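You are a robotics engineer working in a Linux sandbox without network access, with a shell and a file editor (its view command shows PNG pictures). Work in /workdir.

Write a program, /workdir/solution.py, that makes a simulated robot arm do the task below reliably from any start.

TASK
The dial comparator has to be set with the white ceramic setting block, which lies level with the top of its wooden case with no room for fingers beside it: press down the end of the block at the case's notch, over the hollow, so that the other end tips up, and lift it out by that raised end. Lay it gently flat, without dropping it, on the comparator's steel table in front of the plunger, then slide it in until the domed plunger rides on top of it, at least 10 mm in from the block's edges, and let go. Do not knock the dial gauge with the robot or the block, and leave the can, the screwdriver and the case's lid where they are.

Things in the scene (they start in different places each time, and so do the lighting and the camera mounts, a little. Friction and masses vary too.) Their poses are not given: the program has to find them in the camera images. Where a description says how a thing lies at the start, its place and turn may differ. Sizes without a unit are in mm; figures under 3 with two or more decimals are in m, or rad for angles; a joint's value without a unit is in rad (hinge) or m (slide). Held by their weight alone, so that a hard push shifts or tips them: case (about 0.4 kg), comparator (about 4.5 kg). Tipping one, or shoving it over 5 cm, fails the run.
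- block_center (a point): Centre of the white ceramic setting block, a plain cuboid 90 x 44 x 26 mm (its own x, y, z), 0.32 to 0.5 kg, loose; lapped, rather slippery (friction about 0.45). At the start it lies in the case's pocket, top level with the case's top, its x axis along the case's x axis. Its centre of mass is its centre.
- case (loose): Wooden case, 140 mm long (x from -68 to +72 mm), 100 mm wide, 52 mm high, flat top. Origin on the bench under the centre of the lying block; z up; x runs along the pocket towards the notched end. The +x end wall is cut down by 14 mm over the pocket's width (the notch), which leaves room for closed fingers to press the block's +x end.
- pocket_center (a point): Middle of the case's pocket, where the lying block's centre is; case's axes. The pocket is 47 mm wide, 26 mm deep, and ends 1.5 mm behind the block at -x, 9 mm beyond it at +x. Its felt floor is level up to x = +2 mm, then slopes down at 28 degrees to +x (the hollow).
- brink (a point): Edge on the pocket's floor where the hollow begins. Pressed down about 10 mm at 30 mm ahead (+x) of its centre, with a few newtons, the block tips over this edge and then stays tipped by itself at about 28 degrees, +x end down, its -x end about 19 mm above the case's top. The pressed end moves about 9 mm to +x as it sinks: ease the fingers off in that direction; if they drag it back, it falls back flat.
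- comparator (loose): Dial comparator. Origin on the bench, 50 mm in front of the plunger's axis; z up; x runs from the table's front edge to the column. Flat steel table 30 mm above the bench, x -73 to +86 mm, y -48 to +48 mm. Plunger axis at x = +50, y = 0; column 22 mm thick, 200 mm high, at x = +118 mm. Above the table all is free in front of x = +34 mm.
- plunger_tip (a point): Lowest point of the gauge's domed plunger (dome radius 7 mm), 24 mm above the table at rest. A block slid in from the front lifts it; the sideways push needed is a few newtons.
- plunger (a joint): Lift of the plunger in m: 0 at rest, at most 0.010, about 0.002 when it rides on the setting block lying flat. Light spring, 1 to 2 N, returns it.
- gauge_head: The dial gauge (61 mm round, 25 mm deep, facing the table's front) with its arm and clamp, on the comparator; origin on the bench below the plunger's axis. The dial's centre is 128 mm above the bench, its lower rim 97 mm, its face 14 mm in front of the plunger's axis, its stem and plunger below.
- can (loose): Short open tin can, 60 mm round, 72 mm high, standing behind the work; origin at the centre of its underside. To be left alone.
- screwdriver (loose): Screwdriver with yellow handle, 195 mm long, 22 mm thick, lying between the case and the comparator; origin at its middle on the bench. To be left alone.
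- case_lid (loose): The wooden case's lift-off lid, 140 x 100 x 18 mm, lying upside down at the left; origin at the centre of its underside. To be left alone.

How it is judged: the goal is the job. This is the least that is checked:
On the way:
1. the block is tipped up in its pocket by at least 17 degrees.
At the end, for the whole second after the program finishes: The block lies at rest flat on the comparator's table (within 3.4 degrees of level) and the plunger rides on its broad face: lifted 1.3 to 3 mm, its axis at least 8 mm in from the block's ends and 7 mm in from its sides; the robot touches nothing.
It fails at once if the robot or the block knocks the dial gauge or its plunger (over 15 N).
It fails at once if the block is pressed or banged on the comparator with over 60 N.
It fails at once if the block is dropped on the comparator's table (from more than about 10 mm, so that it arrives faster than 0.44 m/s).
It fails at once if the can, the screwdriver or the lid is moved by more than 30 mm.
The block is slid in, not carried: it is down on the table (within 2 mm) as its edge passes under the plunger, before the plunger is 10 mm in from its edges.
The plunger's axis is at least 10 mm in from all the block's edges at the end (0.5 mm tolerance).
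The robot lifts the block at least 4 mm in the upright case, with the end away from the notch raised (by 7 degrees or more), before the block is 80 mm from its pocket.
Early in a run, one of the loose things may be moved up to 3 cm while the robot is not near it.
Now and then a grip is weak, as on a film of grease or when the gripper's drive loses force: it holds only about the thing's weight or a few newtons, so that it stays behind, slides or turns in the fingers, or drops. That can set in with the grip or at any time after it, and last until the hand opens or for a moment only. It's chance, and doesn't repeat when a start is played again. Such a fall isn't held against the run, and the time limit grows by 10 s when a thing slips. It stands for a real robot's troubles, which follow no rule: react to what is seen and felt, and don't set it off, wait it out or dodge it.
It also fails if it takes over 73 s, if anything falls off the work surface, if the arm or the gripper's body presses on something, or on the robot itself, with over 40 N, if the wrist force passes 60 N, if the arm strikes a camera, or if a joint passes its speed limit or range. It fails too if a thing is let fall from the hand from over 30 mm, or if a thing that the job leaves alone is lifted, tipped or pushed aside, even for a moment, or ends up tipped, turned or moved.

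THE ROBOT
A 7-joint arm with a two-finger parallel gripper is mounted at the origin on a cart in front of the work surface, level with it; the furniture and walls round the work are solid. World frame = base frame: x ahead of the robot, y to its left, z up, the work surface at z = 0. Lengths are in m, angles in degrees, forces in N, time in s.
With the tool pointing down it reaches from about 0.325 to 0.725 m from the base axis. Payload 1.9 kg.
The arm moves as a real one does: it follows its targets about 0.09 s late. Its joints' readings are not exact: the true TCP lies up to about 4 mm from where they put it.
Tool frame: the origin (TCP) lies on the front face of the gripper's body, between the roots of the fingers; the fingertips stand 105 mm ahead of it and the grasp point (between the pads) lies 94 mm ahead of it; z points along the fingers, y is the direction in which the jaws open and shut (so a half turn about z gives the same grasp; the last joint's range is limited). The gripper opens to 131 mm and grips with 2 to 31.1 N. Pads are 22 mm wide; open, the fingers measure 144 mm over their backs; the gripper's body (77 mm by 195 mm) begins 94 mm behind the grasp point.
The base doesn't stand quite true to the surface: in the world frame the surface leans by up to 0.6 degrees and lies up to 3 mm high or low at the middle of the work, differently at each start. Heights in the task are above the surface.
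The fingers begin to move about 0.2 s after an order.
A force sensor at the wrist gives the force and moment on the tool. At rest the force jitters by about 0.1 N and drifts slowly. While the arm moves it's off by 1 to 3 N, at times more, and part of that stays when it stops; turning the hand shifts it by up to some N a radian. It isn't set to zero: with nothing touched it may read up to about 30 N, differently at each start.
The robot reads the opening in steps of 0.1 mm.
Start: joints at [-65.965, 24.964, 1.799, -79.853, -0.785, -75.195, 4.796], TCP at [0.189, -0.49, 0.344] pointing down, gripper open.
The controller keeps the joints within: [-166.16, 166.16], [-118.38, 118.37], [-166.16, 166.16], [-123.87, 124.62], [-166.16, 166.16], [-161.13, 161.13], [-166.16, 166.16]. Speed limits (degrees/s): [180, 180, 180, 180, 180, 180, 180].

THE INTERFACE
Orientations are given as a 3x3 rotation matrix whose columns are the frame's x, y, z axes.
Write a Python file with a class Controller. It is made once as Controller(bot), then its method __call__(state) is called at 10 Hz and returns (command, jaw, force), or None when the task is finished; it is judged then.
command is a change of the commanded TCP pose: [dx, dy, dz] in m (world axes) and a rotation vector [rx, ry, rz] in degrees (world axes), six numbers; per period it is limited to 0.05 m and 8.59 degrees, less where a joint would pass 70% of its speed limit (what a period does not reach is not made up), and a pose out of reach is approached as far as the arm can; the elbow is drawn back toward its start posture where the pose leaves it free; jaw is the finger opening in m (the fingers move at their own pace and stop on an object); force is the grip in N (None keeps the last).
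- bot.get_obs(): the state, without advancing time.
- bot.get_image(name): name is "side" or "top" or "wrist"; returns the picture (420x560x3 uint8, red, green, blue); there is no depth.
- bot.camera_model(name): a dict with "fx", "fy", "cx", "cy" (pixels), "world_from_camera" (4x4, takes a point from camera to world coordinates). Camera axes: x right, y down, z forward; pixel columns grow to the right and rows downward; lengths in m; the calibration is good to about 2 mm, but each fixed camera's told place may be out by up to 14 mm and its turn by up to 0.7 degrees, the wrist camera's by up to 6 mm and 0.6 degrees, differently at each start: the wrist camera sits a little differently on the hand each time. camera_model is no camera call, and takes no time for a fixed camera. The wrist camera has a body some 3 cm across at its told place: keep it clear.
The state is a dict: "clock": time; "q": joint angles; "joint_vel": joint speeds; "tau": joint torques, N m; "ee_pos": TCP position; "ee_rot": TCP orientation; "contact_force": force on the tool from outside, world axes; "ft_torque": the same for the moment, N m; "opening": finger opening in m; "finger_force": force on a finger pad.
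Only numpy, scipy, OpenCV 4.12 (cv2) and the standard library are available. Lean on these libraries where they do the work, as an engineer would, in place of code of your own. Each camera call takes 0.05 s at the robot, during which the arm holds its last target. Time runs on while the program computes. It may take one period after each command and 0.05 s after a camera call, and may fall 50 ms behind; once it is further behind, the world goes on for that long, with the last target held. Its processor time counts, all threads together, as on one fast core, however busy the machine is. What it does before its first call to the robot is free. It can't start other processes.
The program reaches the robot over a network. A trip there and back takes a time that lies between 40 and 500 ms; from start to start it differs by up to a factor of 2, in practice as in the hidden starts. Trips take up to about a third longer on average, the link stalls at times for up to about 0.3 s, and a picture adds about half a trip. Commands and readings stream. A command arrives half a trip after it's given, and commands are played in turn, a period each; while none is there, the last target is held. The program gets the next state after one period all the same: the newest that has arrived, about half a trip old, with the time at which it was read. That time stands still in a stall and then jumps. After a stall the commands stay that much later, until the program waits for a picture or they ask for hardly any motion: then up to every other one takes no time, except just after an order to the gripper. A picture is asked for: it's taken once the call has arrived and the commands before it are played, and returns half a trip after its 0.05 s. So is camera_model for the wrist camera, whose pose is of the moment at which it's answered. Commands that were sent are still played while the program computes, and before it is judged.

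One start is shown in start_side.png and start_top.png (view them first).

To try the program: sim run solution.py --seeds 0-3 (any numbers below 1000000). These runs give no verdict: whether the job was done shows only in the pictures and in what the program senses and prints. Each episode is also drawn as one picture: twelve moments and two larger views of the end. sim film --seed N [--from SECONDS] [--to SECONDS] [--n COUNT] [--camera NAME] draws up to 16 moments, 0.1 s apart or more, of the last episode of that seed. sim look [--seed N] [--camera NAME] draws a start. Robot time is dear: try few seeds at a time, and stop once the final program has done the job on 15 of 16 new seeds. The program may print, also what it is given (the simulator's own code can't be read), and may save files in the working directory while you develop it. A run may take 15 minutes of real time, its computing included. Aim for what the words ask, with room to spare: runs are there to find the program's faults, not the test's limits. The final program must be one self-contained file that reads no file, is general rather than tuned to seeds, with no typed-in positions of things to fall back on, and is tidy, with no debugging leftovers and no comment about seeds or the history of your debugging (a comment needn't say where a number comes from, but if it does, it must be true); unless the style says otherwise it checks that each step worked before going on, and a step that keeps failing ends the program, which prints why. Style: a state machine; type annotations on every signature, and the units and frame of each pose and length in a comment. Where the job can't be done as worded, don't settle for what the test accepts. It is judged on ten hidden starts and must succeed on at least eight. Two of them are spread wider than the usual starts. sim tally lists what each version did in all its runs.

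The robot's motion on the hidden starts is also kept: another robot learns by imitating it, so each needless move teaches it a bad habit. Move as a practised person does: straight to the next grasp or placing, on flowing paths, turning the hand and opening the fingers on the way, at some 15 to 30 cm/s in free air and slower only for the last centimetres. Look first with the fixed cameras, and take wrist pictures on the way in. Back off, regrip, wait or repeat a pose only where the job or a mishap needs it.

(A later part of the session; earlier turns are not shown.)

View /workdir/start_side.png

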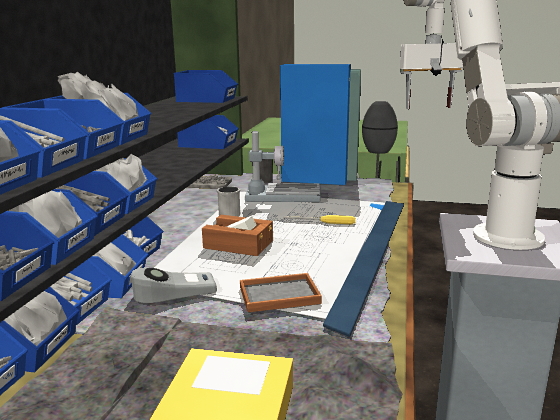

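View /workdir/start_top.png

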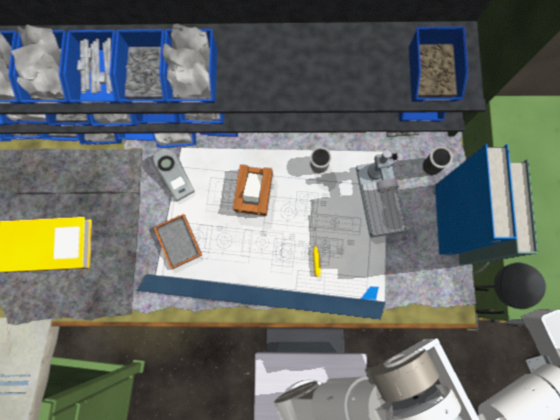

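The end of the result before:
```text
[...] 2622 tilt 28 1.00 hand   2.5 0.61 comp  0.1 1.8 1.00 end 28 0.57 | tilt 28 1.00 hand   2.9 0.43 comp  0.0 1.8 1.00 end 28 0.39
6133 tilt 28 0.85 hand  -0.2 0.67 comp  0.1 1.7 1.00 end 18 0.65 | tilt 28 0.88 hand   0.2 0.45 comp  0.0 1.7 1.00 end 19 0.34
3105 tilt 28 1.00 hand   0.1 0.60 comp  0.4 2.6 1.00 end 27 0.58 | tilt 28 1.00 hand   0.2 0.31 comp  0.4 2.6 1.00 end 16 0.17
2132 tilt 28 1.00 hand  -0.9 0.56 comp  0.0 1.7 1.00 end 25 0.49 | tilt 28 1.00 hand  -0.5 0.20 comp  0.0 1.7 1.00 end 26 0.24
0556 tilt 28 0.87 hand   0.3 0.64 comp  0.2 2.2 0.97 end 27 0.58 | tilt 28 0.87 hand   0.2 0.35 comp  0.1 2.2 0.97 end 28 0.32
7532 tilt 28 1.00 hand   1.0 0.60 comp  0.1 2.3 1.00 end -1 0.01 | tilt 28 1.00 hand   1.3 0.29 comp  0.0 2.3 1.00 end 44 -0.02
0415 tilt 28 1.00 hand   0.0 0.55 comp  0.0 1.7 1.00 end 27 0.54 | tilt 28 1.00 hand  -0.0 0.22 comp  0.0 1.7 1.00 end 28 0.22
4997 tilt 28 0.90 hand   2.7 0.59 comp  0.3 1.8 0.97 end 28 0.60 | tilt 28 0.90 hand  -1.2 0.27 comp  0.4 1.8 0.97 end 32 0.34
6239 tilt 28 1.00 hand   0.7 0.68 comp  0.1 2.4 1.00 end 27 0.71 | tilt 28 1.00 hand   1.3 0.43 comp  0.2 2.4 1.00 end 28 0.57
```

```bash
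cd /workdir; sim run solution.py --seeds 100-107 | grep -v -e printed: ; sim tally | tail -2
```

```text
seed 100: ran (14.55 s, 0.3 s of it while the program computed)
  peaks (forces smoothed over 0.04 s; joint_speed as a share of its limit): {'wrist_N': 15.15, 'joint_speed': 0.33}
      4.9 s  the block is tipped up already: no press
     13.2 s  done: the plunger is 22 mm in from the block's end and 21 mm from its side
seed 101: ran (15.23 s, 0.42 s of it while the program computed)
  peaks (forces smoothed over 0.04 s; joint_speed as a share of its limit): {'wrist_N': 12.97, 'joint_speed': 0.33}
      4.4 s  the block is tipped up already: no press
     13.9 s  done: the plunger is 23 mm in from the block's end and 20 mm from its side
seed 102: ran (14.35 s, 0.33 s of it while the program computed)
  peaks (forces smoothed over 0.04 s; joint_speed as a share of its limit): {'wrist_N': 14.22, 'joint_speed': 0.27}
      4.5 s  the block is tipped up already: no press
     13.0 s  done: the plunger is 23 mm in from the block's end and 21 mm from its side
seed 103: ran (14.18 s, 0.35 s of it while the program computed)
  peaks (forces smoothed over 0.04 s; joint_speed as a share of its limit): {'wrist_N': 11.12, 'joint_speed': 0.41}
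      3.4 s  the block is tipped up already: no press
     12.9 s  done: the plunger is 22 mm in from the block's end and 21 mm from its side
seed 104: ran (15.42 s, 0.31 s of it while the program computed)
  peaks (forces smoothed over 0.04 s; joint_speed as a share of its limit): {'wrist_N': 19.76, 'joint_speed': 0.38}
      5.2 s  the block is tipped up already: no press
     14.1 s  done: the plunger is 22 mm in from the block's end and 22 mm from its side
seed 105: ran (16.0 s, 0.29 s of it while the program computed)
  peaks (forces smoothed over 0.04 s; joint_speed as a share of its limit): {'wrist_N': 14.24, 'joint_speed': 0.25}
      5.3 s  the block is tipped up already: no press
     14.7 s  done: the plunger is 22 mm in from the block's end and 21 mm from its side
seed 106: ran (14.42 s, 0.17 s of it while the program computed)
  peaks (forces smoothed over 0.04 s; joint_speed as a share of its limit): {'wrist_N': 12.79, 'joint_speed': 0.43}
      4.1 s  the block is tipped up already: no press
     13.1 s  done: the plunger is 21 mm in from the block's end and 21 mm from its side
seed 107: ran (15.37 s, 0.33 s of it while the program computed)
  peaks (forces smoothed over 0.04 s; joint_speed as a share of its limit): {'wrist_N': 13.84, 'joint_speed': 0.45}
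      5.2 s  the block is tipped up already: no press
     14.1 s  done: the plunger is 22 mm in from the block's end and 15 mm from its side
seed 100 drawn, picture: /workdir/pics/film_37_100.png
seed 101 drawn, picture: /workdir/pics/film_37_101.png
seed 102 drawn, picture: /workdir/pics/film_37_102.png
seed 103 drawn, picture: /workdir/pics/film_37_103.png
seed 104 drawn, picture: /workdir/pics/film_37_104.png
seed 105 drawn, picture: /workdir/pics/film_37_105.png
seed 106 drawn, picture: /workdir/pics/film_37_106.png
seed 107 drawn, picture: /workdir/pics/film_37_107.png
8 run
version 22, devflat.py: 1 runs, on seeds 23; peak wrist force 23 N, highest fall 2 mm, largest shift of a thing to be left alone 0 mm
version 23, solution.py as it stands: 8 runs, on seeds 100-107; peak wrist force 20 N, highest fall 0 mm, largest shift of a thing to be left alone 0 mm
```

```bash
cd /workdir; sim run solution.py --seeds 108-115 | grep -v -e printed: -e drawn; sim tally | tail -1; python3 -c "
import cv2,numpy as np,glob
im=[cv2.resize(cv2.imread(glob.glob(f'pics/film_*_{s}.png')[0])[675:,:600],(480,360)) for s in range(100,116)]
cv2.imwrite('m.png',np.vstack([np.hstack(im[4*k:4*k+4]) for k in range(4)]))"
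```

View /workdir/m.png

```text
seed 108: ran (15.5 s, 0.4 s of it while the program computed)
  peaks (forces smoothed over 0.04 s; joint_speed as a share of its limit): {'wrist_N': 24.2, 'joint_speed': 0.3}
      5.1 s  the block is tipped up already: no press
     14.2 s  done: the plunger is 22 mm in from the block's end and 21 mm from its side
seed 109: ran (15.44 s, 0.48 s of it while the program computed)
  peaks (forces smoothed over 0.04 s; joint_speed as a share of its limit): {'wrist_N': 15.07, 'joint_speed': 0.37}
      3.7 s  the block is tipped up already: no press
      8.0 s  the block has shifted in the fingers, turning -3 degrees
     14.1 s  done: the plunger is 24 mm in from the block's end and 21 mm from its side
seed 110: ran (13.91 s, 0.41 s of it while the program computed)
  peaks (forces smoothed over 0.04 s; joint_speed as a share of its limit): {'wrist_N': 11.14, 'joint_speed': 0.35}
      4.1 s  the block is tipped up already: no press
      7.3 s  the block has shifted in the fingers, turning 10 degrees
     12.6 s  done: the plunger is 23 mm in from the block's end and 22 mm from its side
seed 111: ran (14.96 s, 0.34 s of it while the program computed)
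  peaks (forces smoothed over 0.04 s; joint_speed as a share of its limit): {'wrist_N': 16.1, 'joint_speed': 0.48}
      4.9 s  the block is tipped up already: no press
     13.6 s  done: the plunger is 22 mm in from the block's end and 22 mm from its side
seed 112: ran (14.87 s, 0.31 s of it while the program computed)
  peaks (forces smoothed over 0.04 s; joint_speed as a share of its limit): {'wrist_N': 12.2, 'joint_speed': 0.39}
      4.9 s  the block is tipped up already: no press
     13.5 s  done: the plunger is 21 mm in from the block's end and 21 mm from its side
seed 113: ran (15.35 s, 0.4 s of it while the program computed)
  peaks (forces smoothed over 0.04 s; joint_speed as a share of its limit): {'wrist_N': 16.89, 'joint_speed': 0.37}
      5.4 s  the block is tipped up already: no press
     14.0 s  done: the plunger is 22 mm in from the block's end and 22 mm from its side
seed 114: ran (13.48 s, 0.39 s of it while the program computed)
  peaks (forces smoothed over 0.04 s; joint_speed as a share of its limit): {'wrist_N': 16.05, 'joint_speed': 0.37}
      3.4 s  the block is tipped up already: no press
     12.2 s  done: the plunger is 22 mm in from the block's end and 21 mm from its side
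seed 115: ran (17.57 s, 0.33 s of it while the program computed)
  peaks (forces smoothed over 0.04 s; joint_speed as a share of its limit): {'wrist_N': 15.12, 'joint_speed': 0.46}
      3.5 s  the block is tilted 0 degrees: pressing its end
      7.4 s  the block is tipped up
     16.2 s  done: the plunger is 23 mm in from the block's end and 21 mm from its side
8 run
version 23, solution.py as it stands: 16 runs, on seeds 100-115; peak wrist force 24 N, highest fall 0 mm, largest shift of a thing to be left alone 0 mm
```

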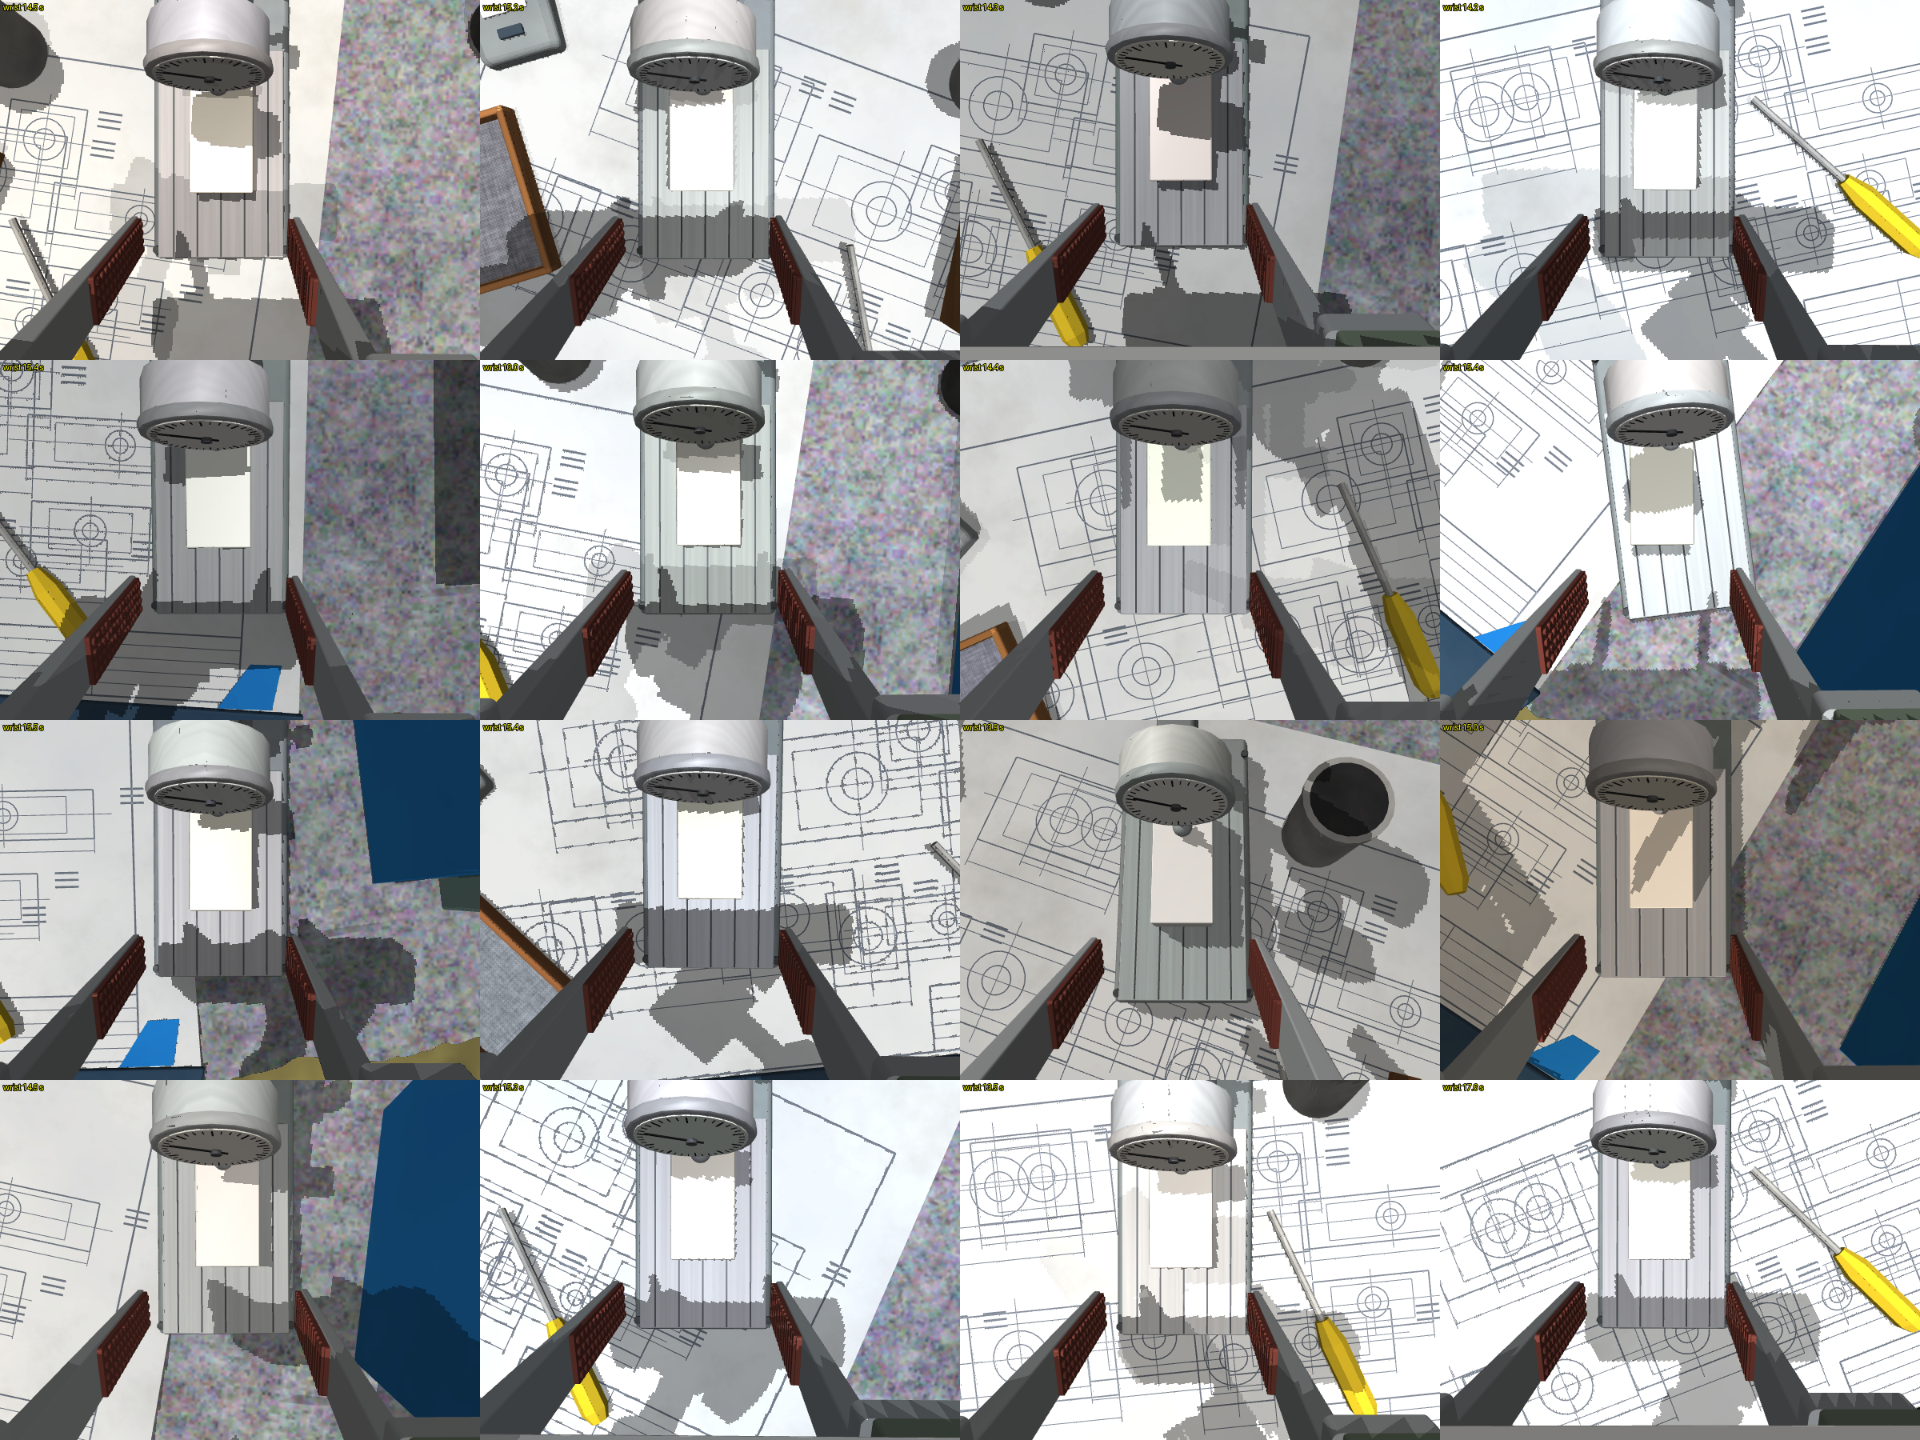

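```bash
cd /workdir; a=$(sim look --seed 115 --camera side | awk '{print $2}'); b=$(sim film --seed 110 --from 7.2 --to 11.6 --n 8 --camera side | awk '{print $2}'); python3 -c "
import cv2,numpy as np
a=cv2.resize(cv2.imread('$a')[140:320,160:400],None,fx=3,fy=3);b=cv2.imread('$b');print(b.shape)
w=max(a.shape[1],b.shape[1]);p=lambda i:np.pad(i,((0,0),(0,w-i.shape[1]),(0,0)))
cv2.imwrite('m.png',np.vstack([p(a),p(b)]))"; grep -n -i -E 'seed|debug|pickle|open\(' solution.py; python3 - <<'E'
import ast
t=ast.parse(open('/workdir/solution.py').read())
print([f.name for f in ast.walk(t) if isinstance(f,ast.FunctionDef) and (f.returns is None or any(a.annotation is None and a.arg!='self' for a in f.args.args))])
E
```

View /workdir/m.png

```text
(900, 1200, 3)
[]
```

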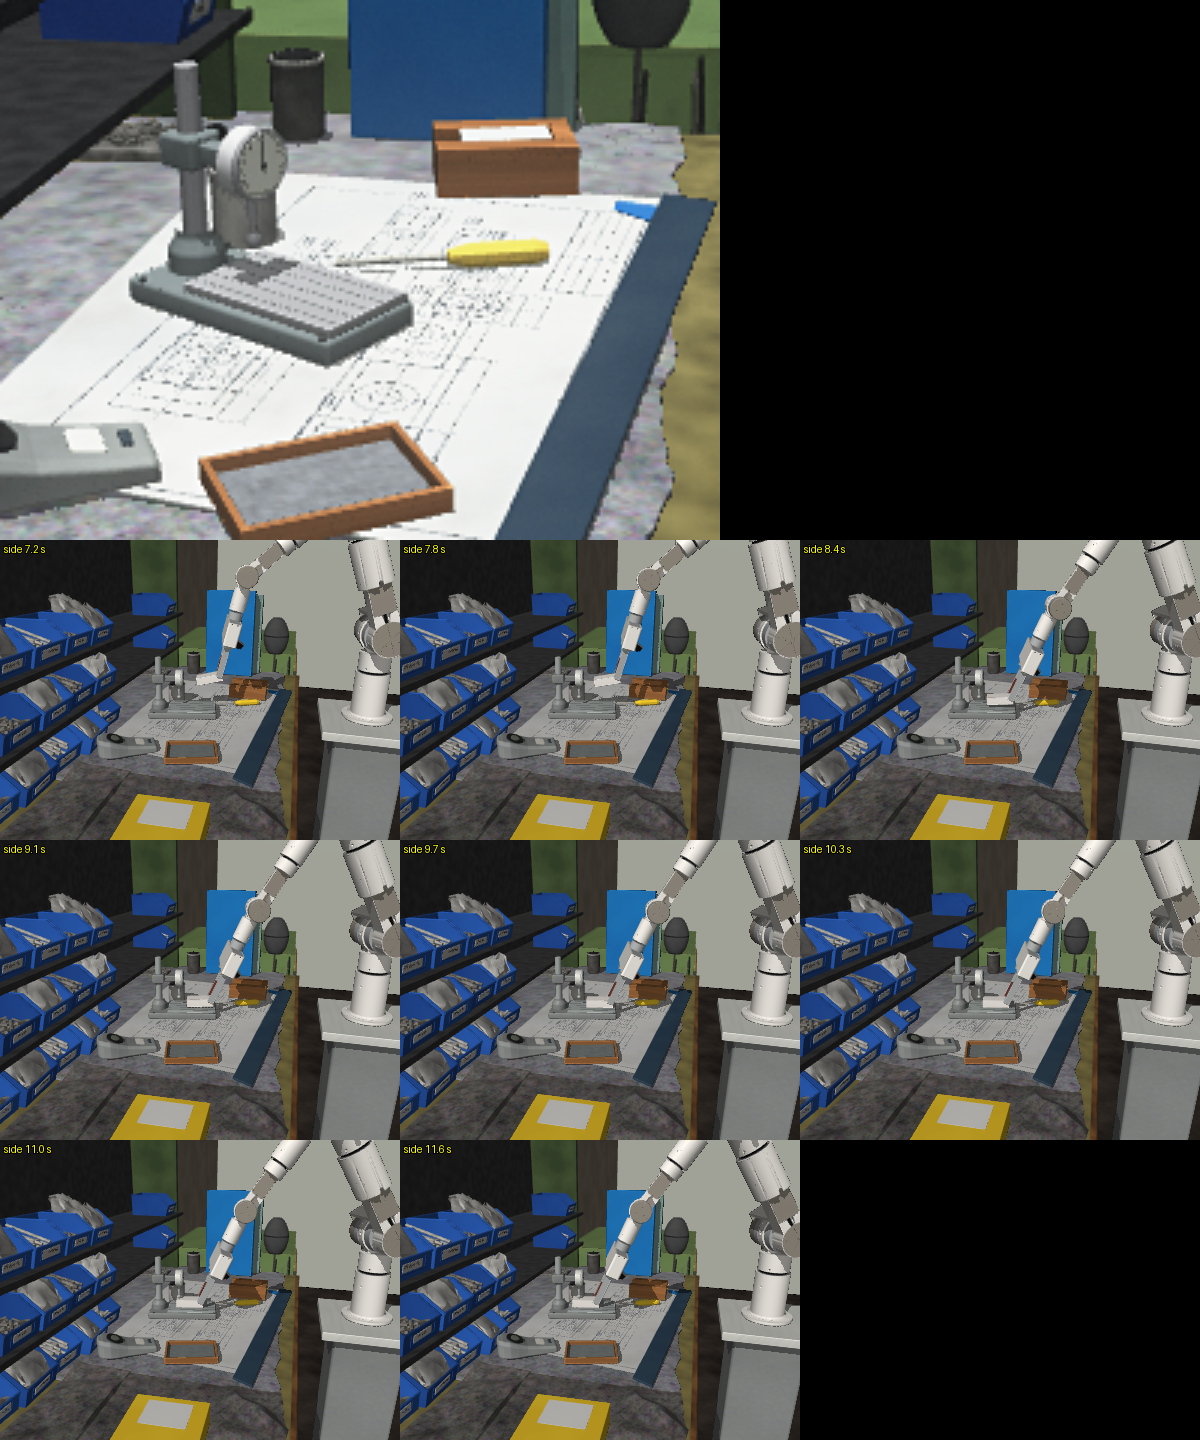

